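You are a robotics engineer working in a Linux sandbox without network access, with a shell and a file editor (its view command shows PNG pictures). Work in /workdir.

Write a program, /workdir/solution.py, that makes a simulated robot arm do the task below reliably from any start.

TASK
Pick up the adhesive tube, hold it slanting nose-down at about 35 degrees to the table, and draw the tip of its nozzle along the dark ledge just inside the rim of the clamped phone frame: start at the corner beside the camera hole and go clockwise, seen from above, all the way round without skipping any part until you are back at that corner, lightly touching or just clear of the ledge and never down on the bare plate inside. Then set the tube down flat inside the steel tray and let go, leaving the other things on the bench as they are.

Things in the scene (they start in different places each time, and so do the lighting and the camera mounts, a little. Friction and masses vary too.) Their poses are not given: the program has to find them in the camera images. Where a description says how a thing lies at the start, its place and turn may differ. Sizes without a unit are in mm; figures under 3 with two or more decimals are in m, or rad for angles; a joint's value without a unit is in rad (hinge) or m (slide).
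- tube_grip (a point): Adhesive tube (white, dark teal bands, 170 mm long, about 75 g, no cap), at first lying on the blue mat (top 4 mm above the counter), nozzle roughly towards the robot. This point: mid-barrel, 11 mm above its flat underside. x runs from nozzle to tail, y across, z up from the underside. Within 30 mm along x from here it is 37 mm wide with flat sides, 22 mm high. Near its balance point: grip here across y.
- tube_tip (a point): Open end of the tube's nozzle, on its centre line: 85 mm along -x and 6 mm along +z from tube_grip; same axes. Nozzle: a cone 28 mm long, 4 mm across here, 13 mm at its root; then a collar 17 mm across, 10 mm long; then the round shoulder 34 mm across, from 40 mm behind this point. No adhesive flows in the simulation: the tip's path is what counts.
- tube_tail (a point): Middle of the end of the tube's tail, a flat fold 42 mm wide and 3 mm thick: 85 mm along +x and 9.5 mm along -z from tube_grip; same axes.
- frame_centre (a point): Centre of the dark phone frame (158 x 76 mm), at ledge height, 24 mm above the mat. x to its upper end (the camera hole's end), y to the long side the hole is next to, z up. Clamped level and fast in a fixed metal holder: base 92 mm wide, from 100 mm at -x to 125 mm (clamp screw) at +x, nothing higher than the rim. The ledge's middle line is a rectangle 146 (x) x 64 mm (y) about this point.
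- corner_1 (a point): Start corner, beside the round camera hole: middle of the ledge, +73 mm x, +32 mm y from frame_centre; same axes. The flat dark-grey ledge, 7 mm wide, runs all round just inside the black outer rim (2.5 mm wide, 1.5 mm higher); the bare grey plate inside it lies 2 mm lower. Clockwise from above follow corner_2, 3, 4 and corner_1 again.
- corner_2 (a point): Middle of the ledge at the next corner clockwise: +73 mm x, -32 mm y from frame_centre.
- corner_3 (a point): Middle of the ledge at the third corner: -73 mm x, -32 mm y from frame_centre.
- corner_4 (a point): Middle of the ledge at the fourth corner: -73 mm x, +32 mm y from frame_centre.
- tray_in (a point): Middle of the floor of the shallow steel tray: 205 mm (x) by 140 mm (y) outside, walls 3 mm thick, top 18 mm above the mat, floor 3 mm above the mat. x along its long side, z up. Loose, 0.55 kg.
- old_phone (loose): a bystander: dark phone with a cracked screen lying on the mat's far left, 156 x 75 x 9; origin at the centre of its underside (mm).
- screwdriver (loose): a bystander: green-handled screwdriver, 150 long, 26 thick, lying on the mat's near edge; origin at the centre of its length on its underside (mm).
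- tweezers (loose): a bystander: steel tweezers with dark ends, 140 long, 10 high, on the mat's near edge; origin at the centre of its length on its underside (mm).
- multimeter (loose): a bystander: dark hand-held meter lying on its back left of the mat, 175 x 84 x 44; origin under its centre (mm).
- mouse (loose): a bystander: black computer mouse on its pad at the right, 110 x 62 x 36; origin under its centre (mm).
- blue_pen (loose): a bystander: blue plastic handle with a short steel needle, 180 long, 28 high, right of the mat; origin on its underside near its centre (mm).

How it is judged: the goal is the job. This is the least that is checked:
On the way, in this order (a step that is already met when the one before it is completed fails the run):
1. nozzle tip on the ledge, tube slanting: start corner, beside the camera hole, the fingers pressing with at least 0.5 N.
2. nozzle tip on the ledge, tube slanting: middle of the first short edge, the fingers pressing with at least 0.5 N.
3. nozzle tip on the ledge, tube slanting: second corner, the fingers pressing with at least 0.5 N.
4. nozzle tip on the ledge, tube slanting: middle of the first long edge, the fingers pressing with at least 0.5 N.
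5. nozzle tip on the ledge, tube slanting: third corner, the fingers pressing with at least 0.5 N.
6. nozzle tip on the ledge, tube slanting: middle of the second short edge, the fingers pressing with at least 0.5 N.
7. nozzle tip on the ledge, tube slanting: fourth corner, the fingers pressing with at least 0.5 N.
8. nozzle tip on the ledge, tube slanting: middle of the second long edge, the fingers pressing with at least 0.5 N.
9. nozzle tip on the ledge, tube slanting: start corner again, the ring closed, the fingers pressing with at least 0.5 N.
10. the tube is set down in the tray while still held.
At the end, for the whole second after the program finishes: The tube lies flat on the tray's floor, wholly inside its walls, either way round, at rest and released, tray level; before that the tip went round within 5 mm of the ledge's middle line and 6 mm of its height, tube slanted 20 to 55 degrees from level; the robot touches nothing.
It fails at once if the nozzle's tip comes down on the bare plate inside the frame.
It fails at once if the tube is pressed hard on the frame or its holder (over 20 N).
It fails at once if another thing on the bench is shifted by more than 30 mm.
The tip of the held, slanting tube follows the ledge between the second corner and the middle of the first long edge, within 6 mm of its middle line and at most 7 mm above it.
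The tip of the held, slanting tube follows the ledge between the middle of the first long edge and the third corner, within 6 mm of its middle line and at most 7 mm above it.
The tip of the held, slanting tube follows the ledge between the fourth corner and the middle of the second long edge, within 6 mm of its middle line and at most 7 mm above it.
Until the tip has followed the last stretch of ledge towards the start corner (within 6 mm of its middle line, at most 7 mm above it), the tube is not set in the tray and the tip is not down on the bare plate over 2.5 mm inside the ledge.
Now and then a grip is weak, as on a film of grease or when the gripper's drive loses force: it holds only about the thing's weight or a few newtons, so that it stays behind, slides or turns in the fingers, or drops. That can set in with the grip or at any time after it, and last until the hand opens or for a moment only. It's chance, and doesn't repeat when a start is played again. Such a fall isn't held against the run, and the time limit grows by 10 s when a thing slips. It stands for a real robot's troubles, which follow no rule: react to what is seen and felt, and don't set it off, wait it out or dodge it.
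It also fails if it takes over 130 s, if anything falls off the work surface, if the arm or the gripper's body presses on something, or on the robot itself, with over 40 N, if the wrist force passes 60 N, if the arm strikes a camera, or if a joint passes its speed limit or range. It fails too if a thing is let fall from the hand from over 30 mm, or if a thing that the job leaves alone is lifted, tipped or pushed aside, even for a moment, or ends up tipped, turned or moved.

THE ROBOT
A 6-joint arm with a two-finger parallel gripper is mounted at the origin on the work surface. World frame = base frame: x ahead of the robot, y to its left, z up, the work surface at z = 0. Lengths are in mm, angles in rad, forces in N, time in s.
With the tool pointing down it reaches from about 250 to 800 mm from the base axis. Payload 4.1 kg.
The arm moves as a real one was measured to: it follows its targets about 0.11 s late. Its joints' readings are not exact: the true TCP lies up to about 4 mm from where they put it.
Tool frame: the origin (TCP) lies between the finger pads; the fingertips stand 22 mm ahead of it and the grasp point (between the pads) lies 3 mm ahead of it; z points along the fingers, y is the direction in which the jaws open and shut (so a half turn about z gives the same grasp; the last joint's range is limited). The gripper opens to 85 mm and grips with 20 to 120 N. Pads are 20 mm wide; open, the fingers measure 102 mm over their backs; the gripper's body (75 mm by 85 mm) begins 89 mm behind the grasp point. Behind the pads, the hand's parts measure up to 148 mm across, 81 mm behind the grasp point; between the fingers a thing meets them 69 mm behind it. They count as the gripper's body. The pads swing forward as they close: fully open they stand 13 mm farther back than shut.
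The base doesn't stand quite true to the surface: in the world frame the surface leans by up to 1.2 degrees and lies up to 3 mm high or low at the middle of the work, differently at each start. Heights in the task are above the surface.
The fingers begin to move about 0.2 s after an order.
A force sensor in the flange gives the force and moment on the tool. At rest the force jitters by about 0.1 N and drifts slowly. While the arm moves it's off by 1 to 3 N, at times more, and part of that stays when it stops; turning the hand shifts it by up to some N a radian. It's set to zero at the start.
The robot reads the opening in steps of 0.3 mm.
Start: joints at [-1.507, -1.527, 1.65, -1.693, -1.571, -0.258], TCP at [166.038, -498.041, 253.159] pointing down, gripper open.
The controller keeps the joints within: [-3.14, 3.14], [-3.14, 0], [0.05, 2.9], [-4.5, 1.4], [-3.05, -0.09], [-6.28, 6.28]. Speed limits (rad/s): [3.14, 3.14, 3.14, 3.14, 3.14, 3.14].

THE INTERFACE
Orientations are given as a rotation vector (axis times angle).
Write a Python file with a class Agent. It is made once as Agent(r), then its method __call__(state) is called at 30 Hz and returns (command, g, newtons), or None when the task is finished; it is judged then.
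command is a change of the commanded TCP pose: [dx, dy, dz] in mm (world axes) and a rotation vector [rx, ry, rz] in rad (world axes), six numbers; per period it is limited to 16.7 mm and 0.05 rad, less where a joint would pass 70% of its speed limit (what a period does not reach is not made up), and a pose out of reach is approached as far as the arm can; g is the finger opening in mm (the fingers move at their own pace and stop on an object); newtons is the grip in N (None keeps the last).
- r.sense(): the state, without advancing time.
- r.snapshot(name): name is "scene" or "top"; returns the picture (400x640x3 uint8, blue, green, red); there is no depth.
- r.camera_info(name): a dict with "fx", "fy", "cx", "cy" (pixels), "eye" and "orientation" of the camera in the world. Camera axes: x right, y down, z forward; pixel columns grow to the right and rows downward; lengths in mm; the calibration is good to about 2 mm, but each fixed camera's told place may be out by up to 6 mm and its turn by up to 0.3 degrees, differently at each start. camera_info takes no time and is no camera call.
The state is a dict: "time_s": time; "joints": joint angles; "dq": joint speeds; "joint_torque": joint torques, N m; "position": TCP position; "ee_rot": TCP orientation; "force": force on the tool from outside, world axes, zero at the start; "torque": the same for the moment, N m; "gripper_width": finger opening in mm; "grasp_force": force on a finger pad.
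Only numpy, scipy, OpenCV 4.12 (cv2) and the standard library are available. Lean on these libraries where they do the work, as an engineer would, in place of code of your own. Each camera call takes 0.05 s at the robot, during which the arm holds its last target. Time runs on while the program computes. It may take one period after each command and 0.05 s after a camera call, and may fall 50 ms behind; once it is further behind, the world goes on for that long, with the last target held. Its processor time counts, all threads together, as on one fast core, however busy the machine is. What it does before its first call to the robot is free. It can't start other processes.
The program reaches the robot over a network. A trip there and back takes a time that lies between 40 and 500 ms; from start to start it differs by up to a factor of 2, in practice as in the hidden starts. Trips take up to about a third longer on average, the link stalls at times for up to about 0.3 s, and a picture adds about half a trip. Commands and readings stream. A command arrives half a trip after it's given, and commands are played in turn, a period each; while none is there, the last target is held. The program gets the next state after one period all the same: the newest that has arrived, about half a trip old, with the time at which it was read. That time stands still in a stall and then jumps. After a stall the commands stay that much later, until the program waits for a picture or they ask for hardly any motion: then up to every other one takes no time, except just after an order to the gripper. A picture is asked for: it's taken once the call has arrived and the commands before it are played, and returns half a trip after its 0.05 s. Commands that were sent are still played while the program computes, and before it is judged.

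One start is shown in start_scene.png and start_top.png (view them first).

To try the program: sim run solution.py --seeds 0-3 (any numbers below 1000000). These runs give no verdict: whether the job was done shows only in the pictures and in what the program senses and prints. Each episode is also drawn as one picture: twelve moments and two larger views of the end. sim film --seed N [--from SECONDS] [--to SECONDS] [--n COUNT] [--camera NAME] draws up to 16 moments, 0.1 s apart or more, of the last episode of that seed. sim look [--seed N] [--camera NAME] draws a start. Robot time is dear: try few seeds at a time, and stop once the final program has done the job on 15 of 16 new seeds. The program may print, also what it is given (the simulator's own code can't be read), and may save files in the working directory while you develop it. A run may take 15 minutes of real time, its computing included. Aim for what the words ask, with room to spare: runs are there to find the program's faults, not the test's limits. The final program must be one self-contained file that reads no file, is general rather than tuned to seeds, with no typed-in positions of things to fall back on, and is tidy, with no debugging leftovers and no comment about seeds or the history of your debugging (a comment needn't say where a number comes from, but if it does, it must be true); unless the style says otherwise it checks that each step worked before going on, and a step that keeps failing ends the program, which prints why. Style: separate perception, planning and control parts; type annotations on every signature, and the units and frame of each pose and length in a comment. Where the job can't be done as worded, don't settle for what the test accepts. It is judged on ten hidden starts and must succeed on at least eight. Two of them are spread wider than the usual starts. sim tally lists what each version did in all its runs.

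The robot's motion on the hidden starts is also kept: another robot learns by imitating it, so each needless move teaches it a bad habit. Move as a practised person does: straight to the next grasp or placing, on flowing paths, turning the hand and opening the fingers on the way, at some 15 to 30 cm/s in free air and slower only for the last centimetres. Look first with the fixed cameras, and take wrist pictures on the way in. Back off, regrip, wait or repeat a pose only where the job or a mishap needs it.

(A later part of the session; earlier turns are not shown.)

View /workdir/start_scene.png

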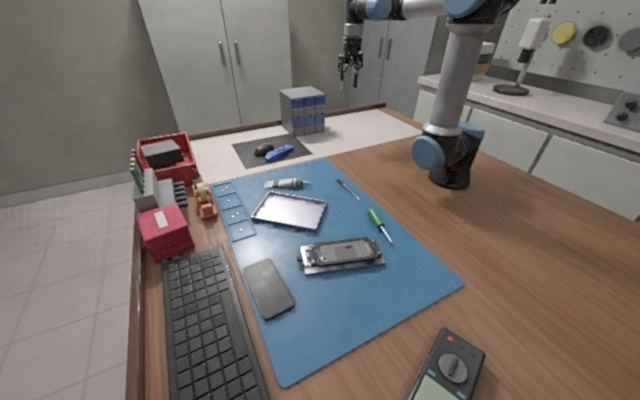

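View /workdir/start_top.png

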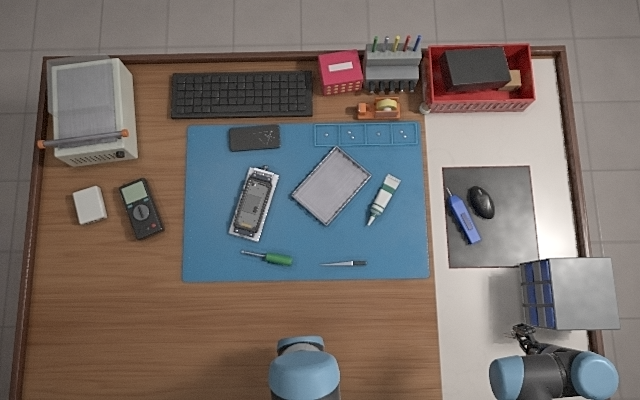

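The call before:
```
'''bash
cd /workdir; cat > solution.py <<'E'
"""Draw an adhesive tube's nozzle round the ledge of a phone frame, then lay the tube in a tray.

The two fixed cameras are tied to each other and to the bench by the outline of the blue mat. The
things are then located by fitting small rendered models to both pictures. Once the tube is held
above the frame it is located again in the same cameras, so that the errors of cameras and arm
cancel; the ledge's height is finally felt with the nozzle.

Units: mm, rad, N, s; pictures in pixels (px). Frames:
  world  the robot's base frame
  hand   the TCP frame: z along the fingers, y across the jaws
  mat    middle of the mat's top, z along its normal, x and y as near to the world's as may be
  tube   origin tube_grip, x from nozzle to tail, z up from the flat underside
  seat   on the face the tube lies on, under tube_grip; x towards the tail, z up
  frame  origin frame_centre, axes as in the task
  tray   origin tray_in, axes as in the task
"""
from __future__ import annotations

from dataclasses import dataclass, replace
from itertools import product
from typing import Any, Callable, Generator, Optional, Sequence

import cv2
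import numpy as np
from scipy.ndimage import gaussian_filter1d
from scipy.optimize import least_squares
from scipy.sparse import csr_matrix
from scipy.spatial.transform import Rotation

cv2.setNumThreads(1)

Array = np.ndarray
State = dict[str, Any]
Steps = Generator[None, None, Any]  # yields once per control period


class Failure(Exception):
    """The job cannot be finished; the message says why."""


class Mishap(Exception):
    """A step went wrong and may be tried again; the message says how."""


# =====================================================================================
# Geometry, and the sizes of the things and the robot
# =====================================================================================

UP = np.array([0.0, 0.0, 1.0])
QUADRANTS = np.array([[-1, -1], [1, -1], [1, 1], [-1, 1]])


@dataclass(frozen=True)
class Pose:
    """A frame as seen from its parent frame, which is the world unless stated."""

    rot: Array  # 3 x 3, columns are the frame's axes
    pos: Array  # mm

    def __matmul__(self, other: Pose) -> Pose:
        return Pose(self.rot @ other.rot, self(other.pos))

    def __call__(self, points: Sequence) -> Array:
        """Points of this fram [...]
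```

    (-102, 110, 46, 46, (140,) * 3), (-93, 100, 31, 31, (80,) * 3), (-79, 79, 38, 38, (60,) * 3),
    (-70, 70, 28.5, 28.5, (130,) * 3), (-69, -59, 16, 16, (110, 150, 175))])
TUBE_SKETCH = sketch((190, 60), [
    (-85, -57, 2, 6.5, WHITE), (-57, -45, 8.5, 8.5, TEAL), (-45, 85, 17, 21, WHITE),
    (-37, -32, 17, 17, TEAL), (-21, -17, 17, 17, TEAL), (33, 52, 19, 20, TEAL)])
TRAY_SKETCH = blueness(sketch((235, 170), [(-103, 103, 71, 71, WHITE)]))


def search(camera: Camera, image: Array, plane: Pose, size: Array, pattern: Array,
           yaw_limit: float) -> tuple[Pose, float]:
    """Where on plane (world; within size in mm and yaw_limit in rad) a sketch fits best, and how well."""

    def best_of(origin: Pose, extent: Array, yaws: Array) -> tuple[Pose, float]:
        found = []
        for yaw in yaws:
            turned = origin @ planar(0, 0, 0, yaw)
            view = overhead(camera, image, turned, abs(turn(UP * yaw)[:2, :2]) @ extent, SKETCH_STEP)
            scores = cv2.matchTemplate(view, pattern, cv2.TM_CCOEFF_NORMED)
            row, col = np.unravel_index(scores.argmax(), scores.shape)
            near = cv2.getRectSubPix(scores, (3, 3), (float(col), float(row)))
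            nudge = [(low - high) / min(2 * (low - 2 * top + high), -1e-6) for low, top, high in (near[1], near.T[1])]
            x, y = (np.array([col, row]) + nudge - (np.array(scores.shape[::-1]) - 1) / 2) * SKETCH_STEP
            found.append((turned @ planar(x, y, 0, 0), float(near[1, 1])))
        return max(found, key=lambda candidate: candidate[1])

    rough, _ = best_of(plane, size, np.linspace(-yaw_limit, yaw_limit, int(yaw_limit / 0.085) + 1))
    return best_of(rough, np.array(pattern.shape[1::-1]) * SKETCH_STEP + 30, np.linspace(-0.12, 0.12, 13))


# =====================================================================================
# Perception: the bench, and the tube wherever it is
# =====================================================================================

CAMERA_NAMES = ("top", "scene")
GOOD_MATCH = 0.4
MAP_STEP = 2.0  # mm per cell of the height map
CLUTTER_HEIGHT = 27.0  # mm above the mat, taken for anything on it but the tray


def prepared(name: str, picture: Array) -> Array:
    """The top camera sharpens its pictures; blur them to be as soft as the other's."""
    return smooth(picture.astype(np.float32), 0.7 if name == "top" else 0)


def silhouette(camera: Camera, solids: Sequence[Array], shape: Sequence[int]) -> Array:
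    """Mask of convex solids, each given by points on it (mm, world)."""
    mask = np.zeros(shape[:2], np.uint8)
    for points in solids:
        cv2.fillConvexPoly(mask, cv2.convexHull(np.rint(camera.project(points)).astype(np.int32)), 1)
    return mask


class Bench:
    """What the first pair of pictures shows; all poses are in the world as the cameras see it."""

    def __init__(self, infos: dict[str, dict[str, Any]], pictures: dict[str, Array]) -> None:
        cameras, self.mat, self.mat_size = calibrate([Camera.from_info(infos[name]) for name in CAMERA_NAMES],
                                                     [pictures[name] for name in CAMERA_NAMES])
        self.cameras = dict(zip(CAMERA_NAMES, cameras))
        views = [View(self.cameras[name], prepared(name, pictures[name])) for name in CAMERA_NAMES]
        top, flat = views[0].image, (10, 10, 0, 0, 0, 0.1)
        self.tray = self._find("tray", blueness(top), TRAY_SKETCH, np.pi / 2, TRAY_WALL / 2, TRAY_FLOOR)
        frame = self._find("phone frame", top, FRAME_SKETCH, 1.2, LEDGE_HEIGHT, LEDGE_HEIGHT)
        tube = self._find("tube", top, TUBE_SKETCH, 1.5, 18.0, UPRIGHT.pos[2])
        fits = fit(FRAME_MESH, frame, views, flat, (0.8,) + FINE), fit(TUBE_MESH, tube, views, flat, (1.5,) + FINE)
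        if min(found.match.max() for found in fits) < GOOD_MATCH:
            raise Failure("the phone frame or the tube does not look as it should")
        self.frame, self.tube = (found.pose for found in fits)
        self.backdrops = {name: self._without_tube(view) for name, view in zip(CAMERA_NAMES, views)}
        self.heights = self._height_map()

    def _find(self, name: str, image: Array, pattern: Array, yaw_limit: float, seen_at: float, height: float) -> Pose:
        """Pose of a thing whose sketch shows at seen_at and whose origin is at height (mm above the mat)."""
        pose, score = search(self.cameras["top"], image, self.mat @ planar(0, 0, seen_at, 0),
                             self.mat_size + 100, pattern, yaw_limit)
        if score < 0.45:
            raise Failure(f"the {name} is not to be seen")
        return pose @ planar(0, 0, height - seen_at, 0)

    def _without_tube(self, view: View) -> Array:
        """The picture with the tube and its shadow painted over in the colour round them."""
        tube = silhouette(view.camera, [self.tube(TUBE_MESH.quads.reshape(-1, 3))], view.image.shape)
        hole, border = (cv2.dilate(tube, np.ones((size, size))) > 0 for size in (7, 15))
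        return np.where(hole[..., None], np.median(view.image[border & ~hole], 0), view.image)

    def _cells(self, points: Array) -> Array:
        """Column and row of the height map under points (mm, world)."""
        return ((self.mat.inverse()(points)[..., :2] + self.mat_size / 2) / MAP_STEP).astype(np.int32)

    def _height_map(self) -> Array:
        blue = overhead(self.cameras["top"], blueness(self.backdrops["top"]),
                        self.mat @ planar(0, 0, 8, 0), self.mat_size, MAP_STEP)
        clutter = (blue < 0.25 * np.median(blue))[4:-4, 4:-4]
        heights = np.pad(clutter, 4).astype(np.float32) * CLUTTER_HEIGHT
        for shape, height in ((self.frame(outline(225, 92, 0, x=12.5)), CLUTTER_HEIGHT),
                              (self.tray(outline(*TRAY_SIZE, 0)), TRAY_WALL),
                              (self.tray(outline(*TRAY_INSIDE - 4, 0)), TRAY_FLOOR)):
            cv2.fillConvexPoly(heights, self._cells(shape), height)
        return heights

    def height_under(self, points: Array) -> Array:
        """Height (mm above the mat) of whatever stands under points (mm, world)."""
        cells = np.clip(self._cells(points), 0, np.array(self.heights.shape[::-1]) - 1)
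        return self.heights[cells[..., 1], cells[..., 0]]

    def views(self, pictures: dict[str, Array], hand: Pose, opening: float) -> list[View]:
        """Later pictures, with the robot masked out for its hand pose (world) and opening (mm)."""
        ball = unit(np.array(list(product((-1, -0.4, 0.4, 1), repeat=3))))
        solids = [(capsule[:6].reshape(2, 1, 3) + ball * (capsule[6] + 3)).reshape(-1, 3)
                  for capsule in arm_capsules(hand, opening)]
        return [View(self.cameras[name], prepared(name, picture), self.backdrops[name],
                     1 - silhouette(self.cameras[name], solids, picture.shape).astype(np.float32))
                for name, picture in pictures.items()]


def locate_held_tube(views: Sequence[View], expected: Pose) -> Optional[Pose]:
    """The tube between the fingers (world), even if it has slid or turned there; None if not seen."""
    rough = fit(TUBE_MESH, expected, views, (5, 5, 5, 0, 0.03, 0), ROUGH)
    found = fit(TUBE_MESH, rough.pose, views, (5, 5, 5, 0, 0.02, 0.01), FINE)
    if found.match.min() < GOOD_MATCH + 0.15:
        loose = (15, 5, 10, 0, 0.2, 0)
        trials = [fit(TUBE_MESH, expected @ pitched(pitch), views, loose, ROUGH) for pitch in np.arange(-1, 1.1, 0.2)]
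        best = fit(TUBE_MESH, max(trials, key=lambda trial: trial.match.sum()).pose, views, loose, FINE)
        found = best if best.match.mean() > found.match.mean() + 0.05 else found
    return found.pose if found.match.min() > GOOD_MATCH else None


def tube_drift(view: View, expected: Pose) -> float:
    """How far (mm) the tip has moved from where expected (world) puts it, as far as one view shows."""
    found = fit(TUBE_MESH, expected, [view], (8, 0, 8, 0, 0.1, 0), ROUGH[2:] + FINE)
    return float(np.linalg.norm(found.pose(TIP) - expected(TIP))) if found.match[0] > GOOD_MATCH else np.inf


def locate_loose_tube(bench: Bench, views: Sequence[View], expected: Optional[Pose]) -> Optional[Pose]:
    """The tube lying anywhere (world), from the top and scene views; None if not seen."""

    def best_of(guesses: Sequence[Pose]) -> Optional[Pose]:
        loose = (10, 10, 8, 0.05, 0.15, 0.1)
        trials = [fit(TUBE_MESH, guess, views, loose, ROUGH) for guess in guesses]
        found = fit(TUBE_MESH, max(trials, key=lambda trial: trial.match.sum()).pose, views, loose, FINE)
        return found.pose if found.match.min() > GOOD_MATCH else None

    if expected is not None and (pose := best_of([expected])) is not None:
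        return pose
    top = views[0]
    blue, green, red = cv2.split(top.image)
    new = ((top.image - top.backdrop).max(2) > 20) | ((green > blue) & (green > red + 15))
    guesses = []
    for shown in (new * top.usable, top.usable):
        image = np.where(shown[..., None] > 0, top.image, np.float32(MAT_BLUE))
        place, _ = search(top.camera, image, bench.mat @ planar(0, 0, 18, 0), bench.mat_size + 200, TUBE_SKETCH, np.pi)
        ray = top.camera.pose.pos - place.pos
        seats = [place.shifted(ray / ray[2] * rise - UP * 18) for rise in (0, 13, 26)]  # on the mat, or on a thing
        guesses += [seat @ lie for seat in seats for lie in (UPRIGHT, OVERTURNED)]
    return best_of(guesses)


def lies_in_tray(tube: Pose, tray: Pose) -> bool:
    """Whether the tube lies flat within the tray's walls (both poses: world)."""
    local = tray.inverse() @ tube
    seat = local @ lie_of(tube).inverse()
    inside = (abs(local(TUBE_ENDS)[:, :2]) < TRAY_INSIDE / 2 + 2).all()
    return bool(inside and abs(seat.rot[2, 0]) < 0.1 and seat.pos[2] < 8)


def lie_of(tube: Pose) -> Pose:
    """The tube in its seat, going by which side of it is up."""
    return UPRIGHT if tube.rot[2, 2] > 0 else OVERTURNED


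# =====================================================================================
# Planning
# =====================================================================================

SLANT = np.radians(35.0)  # nose-down, while tracing
TRACE_GAP = 1.2  # mm between the nozzle's lowest point and the ledge
TOUCH_SPOT = CORNERS[0] - [1.5, 1.5, 0]  # mm, frame: at the start corner, clear of the rounded rim
LOOK_HEIGHT = 35.0  # mm, the tip above the ledge while it is looked at
FINGER_CLEARANCE = 6.0  # mm between the fingertips and what the tube lies on
MAX_STRETCH = UPPER_ARM + FOREARM - 22  # mm from shoulder to forearm's end


@dataclass(frozen=True)
class Hold:
    """How the tube is held."""

    tube: Pose  # in the hand frame
    lie: Pose  # the tube in its seat
    offset: Array  # mm, world: where the cameras see the hand, less where the arm reports it

    def hand_for(self, tube: Pose) -> Pose:
        """The hand pose to command (world) for the tube to be seen at a pose (world)."""
        return (tube @ self.tube.inverse()).shifted(-self.offset)

    def tube_at(self, hand: Pose) -> Pose:
        """Where the tube should be seen (world) for a hand pose (world)."""
        return (hand @ self.tube).shifted(self.offset)

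    def slanted(self, tip: Array, heading: float, slant: float) -> Pose:
        """Hand pose (world) with the tip at a point (mm, world), the tail towards heading, nose-down (rad)."""
        nozzle_pitch = -np.arcsin(self.lie.rot[2, 0])
        rot = (planar(0, 0, 0, heading) @ pitched(-slant - nozzle_pitch) @ self.lie).rot
        return self.hand_for(Pose(rot, tip - rot @ TIP))


def overreach(hand: Pose) -> float:
    """By how much (mm) a hand pose (world) stretches the arm too far; 0 if it does not."""
    return max(float(np.linalg.norm(wrist_points(hand)[2] - SHOULDER)) - MAX_STRETCH, 0.0)


def plan_grasp(bench: Bench, tube: Pose, hand_now: Pose) -> tuple[Pose, float]:
    """Hand pose (world) and finger opening (mm) for taking the tube (world) at its balance point.

    The hand leans towards the tail, so that it stands upright while tracing and leaves the nozzle
    in view. Only near other things do the fingers open less, or grip higher or off the middle.
    """
    seat = tube @ lie_of(tube).inverse()
    along = seat.rot[:, 0]
    across = unit(np.cross(bench.mat.rot[:, 2], along))
    seat = Pose(np.c_[along, across, np.cross(along, across)], seat.pos)
    options = []
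    for opening, shift in product((64.0, 56.0, 49.0), (0.0, -10.0, 10.0, -20.0, 20.0)):
        sides = np.linspace(opening / 2 - 3, opening / 2 + FINGER_THICKNESS + 4, 6)
        fingertips = seat(lattice(shift + np.arange(-18, 20, 4), np.r_[-sides, sides], FINGER_CLEARANCE))
        rise = max(float((bench.height_under(fingertips) + 4 - bench.mat.inverse()(fingertips)[:, 2]).max()), 0.0)
        options.append((5 * rise + 0.5 * abs(shift) - 0.5 * opening, opening, shift, min(rise, 8.0)))
    _, opening, shift, rise = min(options)
    for lean in np.linspace(SLANT, 0, 8):
        corner = np.array([shift, 0, FINGER_CLEARANCE + rise])  # mm, seat: the pads' lowest corner
        rot = pitched(lean).rot @ turn([np.pi, 0, 0])
        hand = seat @ Pose(rot, corner - rot @ [PAD_WIDTH / 2, 0, FINGER_LENGTH])
        if not overreach(hand.shifted(UP * 60)):
            swung = turn(UP * (azimuth(hand.pos) - azimuth(hand_now.pos))) @ hand_now.rot
            return hand @ planar(0, 0, 0, 0 if swung[:, 0] @ hand.rot[:, 0] > 0 else np.pi), opening
    raise Failure("the tube is out of reach")


def view_margin(bench: Bench, hold: Hold, hand: Pose) -> float:
    """How far (mm) the robot stays from both cameras' lines of sight to the tube's nose."""
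    nose = hold.tube_at(hand)([[-85, 0, 6], [-60, 0, 6], [-42, 0, 6]])
    rays = np.concatenate([nose + unit(camera.pose.pos - nose) * distance
                           for camera in bench.cameras.values() for distance in np.arange(0, 620, 15)])
    capsules = arm_capsules(hand, 35.0)
    axes, offsets = capsules[:, 3:6] - capsules[:, :3], rays[:, None] - capsules[:, :3]
    share = np.clip((offsets * axes).sum(2) / (axes * axes).sum(1), 0, 1)
    return float((np.linalg.norm(offsets - share[..., None] * axes, axis=2) - capsules[:, 6]).min())


def plan_look(bench: Bench, hold: Hold) -> tuple[Pose, float]:
    """Hand pose (world) that shows both cameras the nozzle over the frame, and the heading to trace at.

    The heading (rad, world, towards the tail) puts the tube about broadside to the scene camera;
    the slant is as near to the tracing slant as the top camera's view allows.
    """
    broadside = azimuth(bench.cameras["scene"].pose.pos - bench.frame(CORNERS[0])) - np.pi / 2
    options = []
    for swing in np.radians([0, -15, 15, -30, 30, -45, -60]):
        heading = broadside + swing
        strain = max(overreach(hold.slanted(corner, heading, SLANT)) for corner in bench.frame(CORNERS))
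        for easing, x in product(np.radians([6, 12, 18, 26, 35, 50]), (35.0, -25.0)):
            hand = hold.slanted(bench.frame([x, 5, LOOK_HEIGHT]), heading, SLANT - easing)
            cost = 10 * (strain + overreach(hand)) + 30 * easing + 8 * abs(swing) - 0.03 * x
            options.append((cost, hand, heading))
    best = (np.inf, None, 0.0)
    for cost, hand, heading in sorted(options, key=lambda option: option[0]):
        if cost >= best[0]:
            break
        cost += max(12 - view_margin(bench, hold, hand), 0)
        best = (cost, hand, heading) if cost < best[0] else best
    return best[1:]


def plan_tray(bench: Bench, hold: Hold, hand_now: Pose) -> Pose:
    """Hand pose (world) with the tube lying along the middle of the tray, after the least turn."""
    options = []
    for way, skew in product((0, np.pi), (0, -0.15, 0.15)):
        hand = hold.hand_for(bench.tray @ planar(0, 0, 0, way + skew) @ hold.lie)
        swing = np.linalg.norm(rotvec_of(hand.rot @ hand_now.rot.T))
        options.append((overreach(hand.shifted(UP * 50)) + swing + 0.5 * abs(skew), hand))
    return min(options, key=lambda option: option[0])[1]


def plan_put_down(bench: Bench, hold: Hold, hand_now: Pose) -> Pose:
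    """Hand pose (world) that rests a slipped tube, as level as may be, on the nearest free bit of mat."""
    tube_now = bench.mat.inverse() @ hold.tube_at(hand_now)
    footprint = lattice(np.arange(-105, 106, 7), np.arange(-56, 57, 7))  # mm, seat
    spots = lattice(*(np.arange(-half, half, 20) for half in bench.mat_size / 2))  # mm, mat
    spots = spots[np.argsort(np.linalg.norm(spots - tube_now.pos, axis=1))]
    seat = bench.tube @ UPRIGHT.inverse()
    for spot, heading in product(spots, (azimuth(tube_now.rot[:, 0]), 0.0)):
        local = planar(*spot, heading)
        covered = local(footprint)
        if (abs(covered[:, :2]) < bench.mat_size / 2).all() and not bench.height_under(bench.mat(covered)).any():
            if not overreach(plan_grasp(bench, bench.mat @ local @ UPRIGHT, hand_now)[0].shifted(UP * 100)):
                seat = bench.mat @ local
                break
    fingers = (hold.lie @ hold.tube.inverse()).rot[:, 2]  # seat
    lean = np.arctan2(-fingers[0], -fingers[2])
    tube = pitched(np.clip(lean, -0.7, 0.8) - lean) @ hold.lie  # seat
    fingertips = (tube @ hold.tube.inverse())(lattice([-PAD_WIDTH / 2, PAD_WIDTH / 2], [0], FINGER_LENGTH))
    lowest = min(tube(TUBE_MESH.quads)[..., 2].min(), fingertips[:, 2].min())
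    return hold.hand_for(seat @ tube.shifted(-UP * lowest))


# =====================================================================================
# Control
# =====================================================================================

PERIOD = 1 / 30  # s
FREE_SPEED, NEAR_SPEED, TRACE_SPEED, DOCK_SPEED = 280.0, 150.0, 50.0, 35.0  # mm/s
TURN_SPEED = 1.1  # rad/s
GRIP, LIGHT_GRIP = 40.0, 20.0  # N
HELD_WIDTHS = (24.0, 44.0)  # mm of opening with the tube between the fingers
TIP_STIFFNESS = 2.8  # N/mm, of the held tube when its tip is pressed down

Leg = tuple[Pose, float]  # hand pose (world) and speed (mm/s) on the way to it


def progress(time: float, cruise: float, ramp: float) -> float:
    """Share of a move done at a time, if it lasts cruise + ramp and eases in and out over ramp (s)."""

    def run_up(elapsed: float) -> float:
        eased = min(max(elapsed, 0.0), ramp)
        return (eased - ramp / np.pi * np.sin(np.pi * eased / ramp)) / 2 + max(elapsed - ramp, 0.0)

    return (run_up(time) - run_up(time - cruise)) / cruise


class Arm:
    """Streams smooth targets to the robot and keeps its latest readings."""

    def __init__(self, state: State) -> None:
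        self.readings = [state]
        self.target = self._sent = self.pose  # hand, world
        self.opening = float(state["gripper_width"])  # mm
        self.grip = GRIP  # N

    @property
    def pose(self) -> Pose:
        """The hand as last reported (world)."""
        return Pose(turn(self.readings[-1]["ee_rot"]), np.array(self.readings[-1]["position"]))

    def record(self, state: State) -> None:
        if state["time_s"] > self.readings[-1]["time_s"]:
            self.readings.append(state)

    def recent(self, key: str, count: int) -> Array:
        return np.array([state[key] for state in self.readings[-count:]])

    def command(self) -> tuple[Array, float, float]:
        change = np.r_[self.target.pos - self._sent.pos, rotvec_of(self.target.rot @ self._sent.rot.T)]
        self._sent = self.target
        return change, self.opening, self.grip

    def wait(self, seconds: float, until: Callable[[], bool] = lambda: False) -> Steps:
        """Hold the target; returns whether until came true in time."""
        for _ in range(round(seconds / PERIOD)):
            if until():
                return True
            yield
        return until()

    def follow(self, legs: Sequence[Leg], ramp: float = 0.4, blend: float = 1.0, pivot: Array = np.zeros(3)) -> Steps:
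        """Move through the legs, each starting while the last one eases out (by the share blend of ramp, s).

        The point pivot (mm, hand) runs on straight lines.
        """
        start, moves, clock = self.target, [], 0.0
        for before, (pose, speed) in zip([start] + [pose for pose, _ in legs], legs):
            shift, swing = pose(pivot) - before(pivot), rotvec_of(pose.rot @ before.rot.T)
            cruise = max(np.linalg.norm(shift) / speed, np.linalg.norm(swing) / TURN_SPEED, 0.6 * ramp)
            moves.append((clock, cruise, shift, swing))
            clock += cruise + (1 - blend) * ramp
        for tick in range(1, int((clock + blend * ramp) / PERIOD) + 2):
            point, rot = start(pivot), start.rot
            for begin, cruise, shift, swing in moves:
                share = progress(tick * PERIOD - begin, cruise, ramp)
                point, rot = point + share * shift, turn(share * swing) @ rot
            self.target = Pose(rot, point - rot @ pivot)
            yield

    def feel_down(self, depth: float, lead: float, stiffness: float) -> Steps:
        """Sink by up to depth (mm) until a push is felt; returns the TCP's z at first touch (mm) or None.

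        The target never runs more than lead (mm) ahead of the reported pose, which bounds the force
        however late the readings come. stiffness (N/mm) is that of the expected contact.
        """
        start, threshold, speed = self.target.pos[2], 2.0, 6.0  # mm, N, mm/s
        first = len(self.readings)
        yield from self.wait(1.5, lambda: self.pose.pos[2] < start + lead)
        for _ in range(round(12.0 / PERIOD)):
            count = len(self.readings) - first + 8
            heights, pushes = self.recent("position", count)[:, 2], self.recent("force", count)[:, 2]
            pushes = pushes[-3:] - np.median(pushes[heights >= min(start - 1, heights[0])][-20:])
            if pushes.min() > threshold:
                return float(np.mean(heights[-3:] + pushes / stiffness))
            if heights[-1] < start - depth:
                break
            step = np.clip(self.target.pos[2] - heights[-1] + lead, 0, speed * PERIOD)
            self.target = self.target.shifted(-UP * step)
            yield
        return None


class Agent:
    """The sequence of the job, with a check after each step."""

    ATTEMPTS = 5

    def __init__(self, robot: Any) -> None:
        self.robot = robot
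        self.arm = Arm(robot.sense())
        self.home = self.arm.pose  # hand, world: out of both cameras' view of the mat
        self.bench: Bench
        self.hold: Optional[Hold] = None
        self.steps = self.run()

    def __call__(self, state: State) -> Optional[tuple[Array, float, float]]:
        self.arm.record(state)
        try:
            next(self.steps)
        except StopIteration:
            return None
        except Failure as failure:
            print(f"Stopped: {failure}.")
            return None
        return self.arm.command()

    def run(self) -> Steps:
        self.bench = Bench({name: self.robot.camera_info(name) for name in CAMERA_NAMES},
                           {name: self.robot.snapshot(name) for name in CAMERA_NAMES})
        tube, traced = self.bench.tube, False
        for _ in range(self.ATTEMPTS):
            try:
                yield from self.pick_up(tube)
                if not traced:
                    yield from self.watched(self.apply_adhesive(), firmly=True)
                    traced = True
                yield from self.watched(self.lay_in_tray(), firmly=False)
                tube = yield from self.let_go_and_look()
                if lies_in_tray(tube, self.bench.tray):
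                    print("Done: the ring is drawn and the tube lies in the tray.")
                    return
                print("Trying again: the tube does not lie flat in the tray.")
            except Mishap as mishap:
                print(f"Trying again: {mishap}.")
                tube = yield from self.recover()
        raise Failure(f"the job went wrong {self.ATTEMPTS} times")

    def look(self, names: Sequence[str] = CAMERA_NAMES) -> Steps:
        """Let the arm come to rest, and return views from the named cameras."""
        yield from self.arm.wait(0.2)
        pictures = {name: self.robot.snapshot(name) for name in names}
        self.arm.record(self.robot.sense())
        return self.bench.views(pictures, self.arm.pose, self.arm.readings[-1]["gripper_width"])

    def tube_is_gone(self) -> bool:
        return bool(self.arm.recent("gripper_width", 2).max() < HELD_WIDTHS[0])

    def watched(self, steps: Steps, firmly: bool) -> Steps:
        """Run steps while the tube stays in the fingers and, if firmly, while their force lasts."""
        for _ in steps:
            yield
            if self.tube_is_gone():
                raise Mishap("the tube has left the fingers")
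            if firmly and self.arm.recent("grasp_force", 4).max() < 0.3 * GRIP:
                raise Mishap("the grip has gone weak")

    def pick_up(self, tube: Pose) -> Steps:
        """Close the fingers on the tube (world)."""
        arm = self.arm
        hand, arm.opening = plan_grasp(self.bench, tube, arm.target)
        arm.grip = GRIP
        yield from arm.follow([(hand.shifted(UP * 70), FREE_SPEED), (hand.shifted(UP * 10), NEAR_SPEED),
                               (hand, DOCK_SPEED)])
        arm.opening = 0.0
        if not (yield from arm.wait(2.0, lambda: arm.recent("grasp_force", 2).min() > 0.6 * GRIP)):
            raise Mishap("the fingers do not press")
        if not HELD_WIDTHS[0] < arm.readings[-1]["gripper_width"] < HELD_WIDTHS[1]:
            raise Mishap("the fingers have not closed on the tube's sides")
        self.hold = Hold(hand.inverse() @ tube, lie_of(tube), np.zeros(3))

    def apply_adhesive(self) -> Steps:
        heading = yield from self.show_nozzle()
        tip_height = yield from self.touch_ledge(heading)
        yield from self.draw_ring(heading, tip_height)

    def show_nozzle(self) -> Steps:
        """Carry the tube over the frame and measure it there; returns the heading to trace at (rad)."""
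        hand, heading = plan_look(self.bench, self.hold)
        yield from self.arm.follow([(self.arm.target.shifted(UP * 60), NEAR_SPEED), (hand, FREE_SPEED)])
        views = yield from self.look()
        hand = self.arm.pose
        expected = self.hold.tube_at(hand)
        seen = locate_held_tube(views, expected)
        if seen is None:
            raise Mishap("the tube is not to be seen in the fingers")
        change = expected.inverse() @ seen
        if np.hypot(change.pos[0], change.pos[2]) > 9.0 or np.linalg.norm(rotvec_of(change.rot)) > 0.08:
            raise Mishap("the tube has shifted in the fingers")
        self.hold = replace(self.hold, tube=self.hold.tube @ Pose(change.rot, np.zeros(3)),
                            offset=seen.pos - expected.pos)
        return heading

    def touch_ledge(self, heading: float) -> Steps:
        """Lower the nozzle onto the start corner; returns the tip's height at first touch (mm, frame)."""
        arm, nominal = self.arm, TIP_RADIUS * np.cos(SLANT)
        hand = self.hold.slanted(self.bench.frame(TOUCH_SPOT + UP * nominal), heading, SLANT)
        yield from arm.follow([(hand.shifted(UP * 11), NEAR_SPEED), (hand.shifted(UP * 3), DOCK_SPEED)],
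                              pivot=self.hold.tube(TIP))
        touched = yield from arm.feel_down(depth=9.0, lead=1.8, stiffness=TIP_STIFFNESS)
        if touched is None:
            raise Mishap("the nozzle does not meet the ledge")
        return nominal + touched - hand.pos[2]

    def draw_ring(self, heading: float, tip_height: float) -> Steps:
        """Go round just clear of the ledge, which the tip meets at tip_height (mm, frame)."""
        arm = self.arm
        ring = self.bench.frame(CORNERS[[0, 1, 2, 3, 0]] + UP * (tip_height + TRACE_GAP))
        free = np.median(arm.recent("force", 45), 0)  # N
        legs = [(self.hold.slanted(corner, heading, SLANT), TRACE_SPEED) for corner in ring]
        for _ in arm.follow(legs, ramp=0.25, blend=0.4):
            yield
            if np.linalg.norm(arm.recent("force", 3) - free, axis=1).min() > 14.0:
                raise Mishap("the nozzle presses on the frame")
        views = yield from self.look(["scene"])
        if tube_drift(views[0], self.hold.tube_at(arm.pose)) > 5.0:
            raise Mishap("the tube has shifted in the fingers on the way round")

    def lay_in_tray(self) -> Steps:
        yield from self.set_down(plan_tray(self.bench, self.hold, self.arm.target), clearance=4.5)

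    def set_down(self, hand: Pose, clearance: float) -> Steps:
        """Bring the hand to clearance (mm) above a pose (world), and on down until the tube rests."""
        arm = self.arm
        lifted = arm.target.shifted(UP * max(hand.pos[2] + 60 - arm.target.pos[2], 25))
        yield from arm.follow([(lifted, NEAR_SPEED), (hand.shifted(UP * 60), FREE_SPEED),
                               (hand.shifted(UP * (clearance + 9)), NEAR_SPEED),
                               (hand.shifted(UP * clearance), DOCK_SPEED)])
        touched = yield from arm.feel_down(depth=clearance + 12, lead=1.4, stiffness=14.0)
        if touched is None:
            raise Mishap("the tube does not come to rest")
        arm.target = arm.target.shifted(UP * max(touched - 0.3 - arm.target.pos[2], 0))

    def let_go_and_look(self) -> Steps:
        """Open the fingers, rise clear and return the tube's pose (world)."""
        arm = self.arm
        expected = None if self.hold is None else self.hold.tube_at(arm.target)
        self.hold, arm.opening = None, max(arm.readings[-1]["gripper_width"] + 18, 54.0)
        if not (yield from arm.wait(2.0, lambda: arm.readings[-1]["gripper_width"] > arm.opening - 14)):
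            raise Failure("the fingers do not open")
        above = arm.target.shifted(UP * 90)
        aside = planar(0, 0, 0, -0.5) @ Pose(self.home.rot, above.pos + UP * 60)
        for stand in (above, aside, self.home):
            yield from arm.follow([(stand, FREE_SPEED)])
            tube = locate_loose_tube(self.bench, (yield from self.look()), expected)
            if tube is not None:
                return tube
        raise Failure("the tube is nowhere to be seen")

    def recover(self) -> Steps:
        """After a mishap, put the tube down if it is still held; returns its pose (world)."""
        if self.hold is not None and not self.tube_is_gone():
            try:
                yield from self.watched(self.put_down(), firmly=False)
            except Mishap as mishap:
                print(f"While putting the tube down: {mishap}.")
        return (yield from self.let_go_and_look())

    def put_down(self) -> Steps:
        """See how the tube now sits in the fingers, and rest it on the mat."""
        arm = self.arm
        yield from arm.follow([(arm.target.shifted(UP * 30), NEAR_SPEED)])
        views = yield from self.look()
        seen = locate_held_tube(views, self.hold.tube_at(arm.pose))
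        if seen is not None:
            self.hold = replace(self.hold, tube=arm.pose.inverse() @ seen.shifted(-self.hold.offset))
        arm.grip = LIGHT_GRIP
        yield from self.set_down(plan_put_down(self.bench, self.hold, arm.target), clearance=8.0)
E
cat > dev/t3.py <<'E'
import sys; sys.path.insert(0,'/workdir')
from solution import *
import solution as S, pickle,time,c
np.set_printoptions(suppress=True,precision=2,linewidth=170)
D=[c.load(i) for i in range(8)]+pickle.load(open('../data/looks.pkl','rb'))[8:]
def one(i):
    d=D[i]; t=time.process_time()
    b=Bench({n:d[n] for n in CAMERA_NAMES},{n:d[n+'_img'] for n in CAMERA_NAMES}); t=time.process_time()-t
    home=Pose(turn([-2.5486,1.8368,0]),np.array([166,-498,253.]))
    hand,op=plan_grasp(b,b.tube,home); hold=Hold(hand.inverse()@b.tube,UPRIGHT,np.zeros(3)); t1=time.process_time()
    lk,hd=plan_look(b,hold); t1=time.process_time()-t1; tr=hold.slanted(b.frame(CORNERS[0]),hd,SLANT); pl=plan_tray(b,hold,tr); t2=time.process_time(); pd=plan_put_down(b,hold,tr); t2=time.process_time()-t2
    V=[View(b.cameras[n],prepared(n,d[n+'_img'])) for n in CAMERA_NAMES]
    F=[fit(FRAME_MESH,b.frame,[v],(10,10,0,0,0,.1),(0,0,0)) for v in V]
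    print(i,f't {t:.2f} {t1:.3f} {t2:.2f}',b.frame.pos,F[1].pose.pos[:2]-F[0].pose.pos[:2],np.array([f.match[0] for f in F]),'op',op,hold.tube.pos,'lean %.0f'%np.degrees(np.arccos(-hand.rot[2,2])),'look slant %.0f hd %.0f x %.0f vm %.0f or %.0f'%(np.degrees(np.arcsin(hold.tube_at(lk).rot[2,0])),np.degrees(hd),b.frame.inverse()(hold.tube_at(lk)(TIP))[0],view_margin(b,hold,lk),overreach(lk)),'tray hd %.0f'%np.degrees(azimuth(hold.tube_at(pl).rot[:,0])),flush=True)
    im=cv2.resize(d['top_img'],None,fx=2,fy=2); cam=b.cameras['top']
    for P in (b.tray(outline(205,140,15)),b.frame(CORNERS),b.tube(TUBE_ENDS),hold.tube_at(pd)(TUBE_ENDS)): cv2.polylines(im,[np.rint((cam.project(P)*2+.5)*16).astype(np.int32)],True,(0,0,255),1,cv2.LINE_AA,4)
    return cv2.resize(im[210:600,320:900],None,fx=.55,fy=.55,interpolation=cv2.INTER_AREA)
from multiprocessing import Pool
o=Pool(4).map(one,range(48))
cv2.imwrite('/tmp/a.png',np.vstack([np.hstack(o[i:i+6]) for i in range(0,48,6)]))
E
cd dev; OPENBLAS_NUM_THREADS=1 python3 t3.py | sort -n
```

View /tmp/a.png

```text
0 t 0.40 0.032 0.02 [531.18 232.9   32.94] [-0.67  0.46] [0.82 0.83] op 64.0 [ 7.13  0.   15.9 ] lean 36 look slant 17 hd -24 x 35 vm 22 or 0 tray hd 5
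1 t 0.36 0.013 0.01 [ 558.89 -217.64   27.16] [ 0.31 -0.85] [0.87 0.73] op 64.0 [ 7.13  0.   15.9 ] lean 36 look slant 23 hd -20 x 35 vm 16 or 0 tray hd -79
2 t 0.37 0.014 0.02 [598.76  91.03  29.13] [ 0.17 -0.2 ] [0.88 0.76] op 64.0 [ 7.13  0.   15.9 ] lean 36 look slant 23 hd -24 x 35 vm 12 or 0 tray hd 44
3 t 0.39 0.014 0.01 [ 554.25 -257.22   26.54] [0.18 1.2 ] [0.86 0.82] op 64.0 [ 7.13 -0.   15.9 ] lean 34 look slant 23 hd -17 x 35 vm 23 or 0 tray hd -1
4 t 0.36 0.021 0.02 [588.44  43.71  28.54] [ 0.93 -0.26] [0.75 0.69] op 64.0 [ 7.13 -0.   15.9 ] lean 36 look slant 23 hd -7 x 35 vm 17 or 0 tray hd -25
5 t 0.36 0.038 0.02 [494.4  236.11  32.35] [-0.03  0.47] [0.84 0.8 ] op 64.0 [ 7.13  0.   15.9 ] lean 36 look slant 17 hd -77 x 35 vm 14 or 0 tray hd -151
6 t 0.40 0.029 0.02 [576.99 222.46  29.32] [-0.34 -0.04] [0.85 0.82] op 64.0 [ 7.13 -0.   15.9 ] lean 36 look slant 17 hd -36 x 35 vm 11 or 0 tray hd -45
7 t 0.39 0.024 0.02 [592.89 220.68  30.7 ] [0.22 0.54] [0.82 0.85] op 64.0 [ 7.13 -0.   15.9 ] lean 35 look slant 23 hd -16 x 35 vm 20 or 0 tray hd 2
8 t 0.37 0.020 0.02 [588.04 -52.01  28.08] [-0.34  2.  ] [0.8  0.71] op 64.0 [ 7.13 -0.   15.9 ] lean 35 look slant 23 hd -8 x 35 vm 15 or 0 tray hd -25
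9 t 0.40 0.031 0.01 [531.39 231.98  27.63] [-0.54  0.73] [0.9  0.85] op 64.0 [ 7.13  0.   15.9 ] lean 35 look slant 17 hd -29 x 35 vm 19 or 0 tray hd -9
10 t 0.35 0.021 0.01 [560.1  223.24  27.79] [-1.25  0.62] [0.84 0.85] op 64.0 [ 7.13  0.   15.9 ] lean 35 look slant 17 hd -34 x 35 vm 13 or 0 tray hd -50
11 t 0.34 0.023 0.02 [ 498.99 -100.77   28.14] [0.2  0.15] [0.77 0.7 ] op 64.0 [ 7.13 -0.   15.9 ] lean 35 look slant 17 hd -22 x 35 vm 24 or 0 tray hd 41
12 t 0.34 0.033 0.02 [503.37 213.27  27.7 ] [-0.02  0.46] [0.85 0.79] op 64.0 [ 7.13 -0.   15.9 ] lean 35 look slant 17 hd -25 x 35 vm 13 or 0 tray hd -79
13 t 0.34 0.041 0.01 [480.11 270.91  27.94] [0.49 1.46] [0.77 0.85] op 64.0 [ 7.13 -0.   15.9 ] lean 35 look slant 17 hd -81 x 35 vm 16 or 0 tray hd -114
14 t 0.34 0.023 0.02 [ 534.02 -183.94   28.39] [-0.14  0.07] [0.82 0.76] op 64.0 [ 7.13 -0.   15.9 ] lean 35 look slant 17 hd -23 x 35 vm 25 or 0 tray hd 2
15 t 0.36 0.024 0.01 [521.81  50.45  28.01] [0.41 0.61] [0.87 0.77] op 64.0 [ 7.13 -0.   15.9 ] lean 35 look slant 17 hd -28 x 35 vm 25 or 0 tray hd -30
16 t 0.37 0.023 0.01 [579.37 270.05  27.81] [-0.54  0.39] [0.85 0.8 ] op 64.0 [ 7.13 -0.   15.9 ] lean 35 look slant 17 hd -41 x 35 vm 13 or 0 tray hd 1
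17 t 0.34 0.022 0.01 [534.39  20.05  28.04] [-0.43  0.74] [0.87 0.74] op 64.0 [ 7.13  0.   15.9 ] lean 35 look slant 17 hd -27 x 35 vm 23 or 0 tray hd 1
18 t 0.36 0.024 0.02 [532.98 -10.42  28.  ] [-0.09  1.74] [0.77 0.67] op 64.0 [ 7.13  0.   15.9 ] lean 35 look slant 17 hd -24 x 35 vm 25 or 0 tray hd -71
19 t 0.34 0.014 0.01 [ 525.62 -265.84   28.21] [-0.04 -1.47] [0.81 0.63] op 64.0 [ 7.13 -0.   15.9 ] lean 35 look slant 23 hd -19 x 35 vm 14 or 0 tray hd 16
20 t 0.33 0.025 0.01 [566.95 -27.59  28.05] [-0.01  1.18] [0.86 0.77] op 64.0 [ 7.13 -0.   15.9 ] lean 35 look slant 17 hd -23 x 35 vm 25 or 0 tray hd -69
21 t 0.38 0.027 0.02 [574.33 158.45  27.91] [-0.8   1.06] [0.76 0.85] op 64.0 [ 7.13 -0.   15.9 ] lean 35 look slant 17 hd -29 x 35 vm 26 or 0 tray hd -8
22 t 0.37 0.041 0.05 [493.19 245.    27.65] [-0.23  0.8 ] [0.79 0.86] op 64.0 [ 7.13  0.   15.9 ] lean 35 look slant 17 hd -77 x 35 vm 14 or 0 tray hd -109
23 t 0.34 0.023 0.03 [540.81 114.88  27.9 ] [-0.2   1.23] [0.87 0.82] op 64.0 [ 7.13 -0.   15.9 ] lean 35 look slant 17 hd -29 x 35 vm 20 or 0 tray hd -35
24 t 0.34 0.023 0.01 [516.21 -44.1   28.07] [-0.89  0.41] [0.82 0.81] op 64.0 [ 7.13 -0.   15.9 ] lean 35 look slant 17 hd -27 x 35 vm 25 or 0 tray hd -1
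25 t 0.35 0.041 0.01 [477.25 269.93  27.98] [-0.51  0.96] [0.84 0.79] op 64.0 [ 7.13 -0.   15.9 ] lean 35 look slant 17 hd -78 x 35 vm 15 or 0 tray hd -141
26 t 0.32 0.013 0.01 [ 576.69 -250.26   28.23] [-0.54  0.14] [0.87 0.67] op 64.0 [ 7.13 -0.   15.9 ] lean 35 look slant 23 hd -17 x 35 vm 19 or 0 tray hd -30
27 t 0.32 0.023 0.02 [509.28  18.34  28.04] [0.07 0.68] [0.85 0.82] op 64.0 [ 7.13 -0.   15.9 ] lean 35 look slant 17 hd -29 x 35 vm 24 or 0 tray hd -12
28 t 0.35 0.024 0.01 [ 473.78 -224.15   28.17] [ 0.25 -0.62] [0.81 0.78] op 64.0 [ 7.13 -0.   15.9 ] lean 35 look slant 17 hd -21 x 35 vm 24 or 0 tray hd -8
29 t 0.31 0.021 0.01 [519.25  16.01  28.  ] [-0.27  0.52] [0.85 0.81] op 64.0 [ 7.13 -0.   15.9 ] lean 35 look slant 17 hd -29 x 35 vm 20 or 0 tray hd -1
30 t 0.33 0.022 0.01 [562.63 178.46  27.68] [-1.01  0.08] [0.83 0.85] op 64.0 [ 7.13 -0.   15.9 ] lean 35 look slant 17 hd -34 x 35 vm 20 or 0 tray hd 29
31 t 0.31 0.036 0.01 [498.78 226.02  27.77] [-1.15  2.19] [0.76 0.65] op 64.0 [ 7.13 -0.   15.9 ] lean 35 look slant 17 hd -30 x 35 vm 11 or 0 tray hd -15
32 t 0.30 0.021 0.01 [501.   -29.34  28.  ] [-0.26  0.48] [0.88 0.79] op 64.0 [ 7.13 -0.   15.9 ] lean 35 look slant 17 hd -29 x 35 vm 22 or 0 tray hd -18
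33 t 0.34 0.033 0.02 [508.69 234.45  28.33] [-1.03  0.94] [0.84 0.78] op 64.0 [ 7.13 -0.   15.9 ] lean 35 look slant 17 hd -26 x 35 vm 12 or 0 tray hd -8
34 t 0.33 0.013 0.02 [625.77  91.68  27.91] [-0.82 -0.89] [0.81 0.77] op 64.0 [ 7.13 -0.   15.9 ] lean 35 look slant 23 hd -19 x 35 vm 16 or 0 tray hd 11
35 t 0.33 0.038 0.02 [481.04 245.04  27.76] [-1.33  1.29] [0.83 0.46] op 64.0 [ 7.13 -0.   15.9 ] lean 35 look slant 17 hd -82 x 35 vm 15 or 0 tray hd -61
36 t 0.33 0.023 0.01 [ 529.9  -118.73   28.24] [0.46 0.49] [0.8  0.79] op 64.0 [ 7.13 -0.   15.9 ] lean 35 look slant 17 hd -22 x 35 vm 25 or 0 tray hd 19
37 t 0.34 0.013 0.02 [605.36 -63.83  28.05] [-0.38  0.09] [0.88 0.82] op 64.0 [ 7.13  0.   15.9 ] lean 35 look slant 23 hd -19 x 35 vm 22 or 0 tray hd -0
38 t 0.34 0.022 0.01 [551.36 -94.09  28.03] [-0.86 -0.14] [0.85 0.71] op 64.0 [ 7.13  0.   15.9 ] lean 35 look slant 23 hd -6 x 35 vm 15 or 0 tray hd -10
39 t 0.29 0.013 0.03 [ 573.15 -167.02   28.19] [-0.23 -1.13] [0.77 0.75] op 64.0 [ 7.13 -0.   15.9 ] lean 35 look slant 23 hd -18 x 35 vm 18 or 0 tray hd 34
40 t 0.30 0.014 0.05 [ 582.24 -260.44   28.09] [-0.42 -0.86] [0.88 0.76] op 64.0 [ 7.13  0.   15.9 ] lean 35 look slant 23 hd -15 x 35 vm 23 or 0 tray hd -38
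41 t 0.33 0.026 0.02 [551.09 131.41  27.79] [-1.07  0.19] [0.83 0.82] op 64.0 [ 7.13 -0.   15.9 ] lean 35 look slant 17 hd -33 x 35 vm 23 or 0 tray hd 19
42 t 0.34 0.020 0.02 [568.5   77.06  27.87] [-1.17  0.71] [0.87 0.8 ] op 64.0 [ 7.13 -0.   15.9 ] lean 35 look slant 23 hd -13 x 35 vm 12 or 0 tray hd -79
43 t 0.34 0.022 0.01 [ 483.74 -271.93   28.2 ] [0.47 0.13] [0.81 0.6 ] op 64.0 [ 7.13  0.   15.9 ] lean 35 look slant 17 hd -23 x 35 vm 25 or 0 tray hd 1
44 t 0.35 0.015 0.05 [ 540.18 -271.13   28.23] [ 0.19 -0.14] [0.87 0.8 ] op 64.0 [ 7.13 -0.   15.9 ] lean 35 look slant 23 hd -20 x 35 vm 16 or 0 tray hd 51
45 t 0.34 0.020 0.04 [602.3  209.16  27.84] [-1.56  0.47] [0.87 0.77] op 64.0 [ 7.13  0.   15.9 ] lean 35 look slant 23 hd -19 x 35 vm 17 or 0 tray hd 2
46 t 0.36 0.016 0.02 [601.61 -25.45  28.03] [-1.    0.89] [0.84 0.79] op 64.0 [ 7.13 -0.   15.9 ] lean 35 look slant 23 hd -18 x 35 vm 14 or 0 tray hd 26
47 t 0.34 0.014 0.02 [ 592.88 -143.13   28.08] [-0.6  -0.29] [0.85 0.77] op 64.0 [ 7.13 -0.   15.9 ] lean 35 look slant 23 hd -14 x 35 vm 19 or 0 tray hd 8
```

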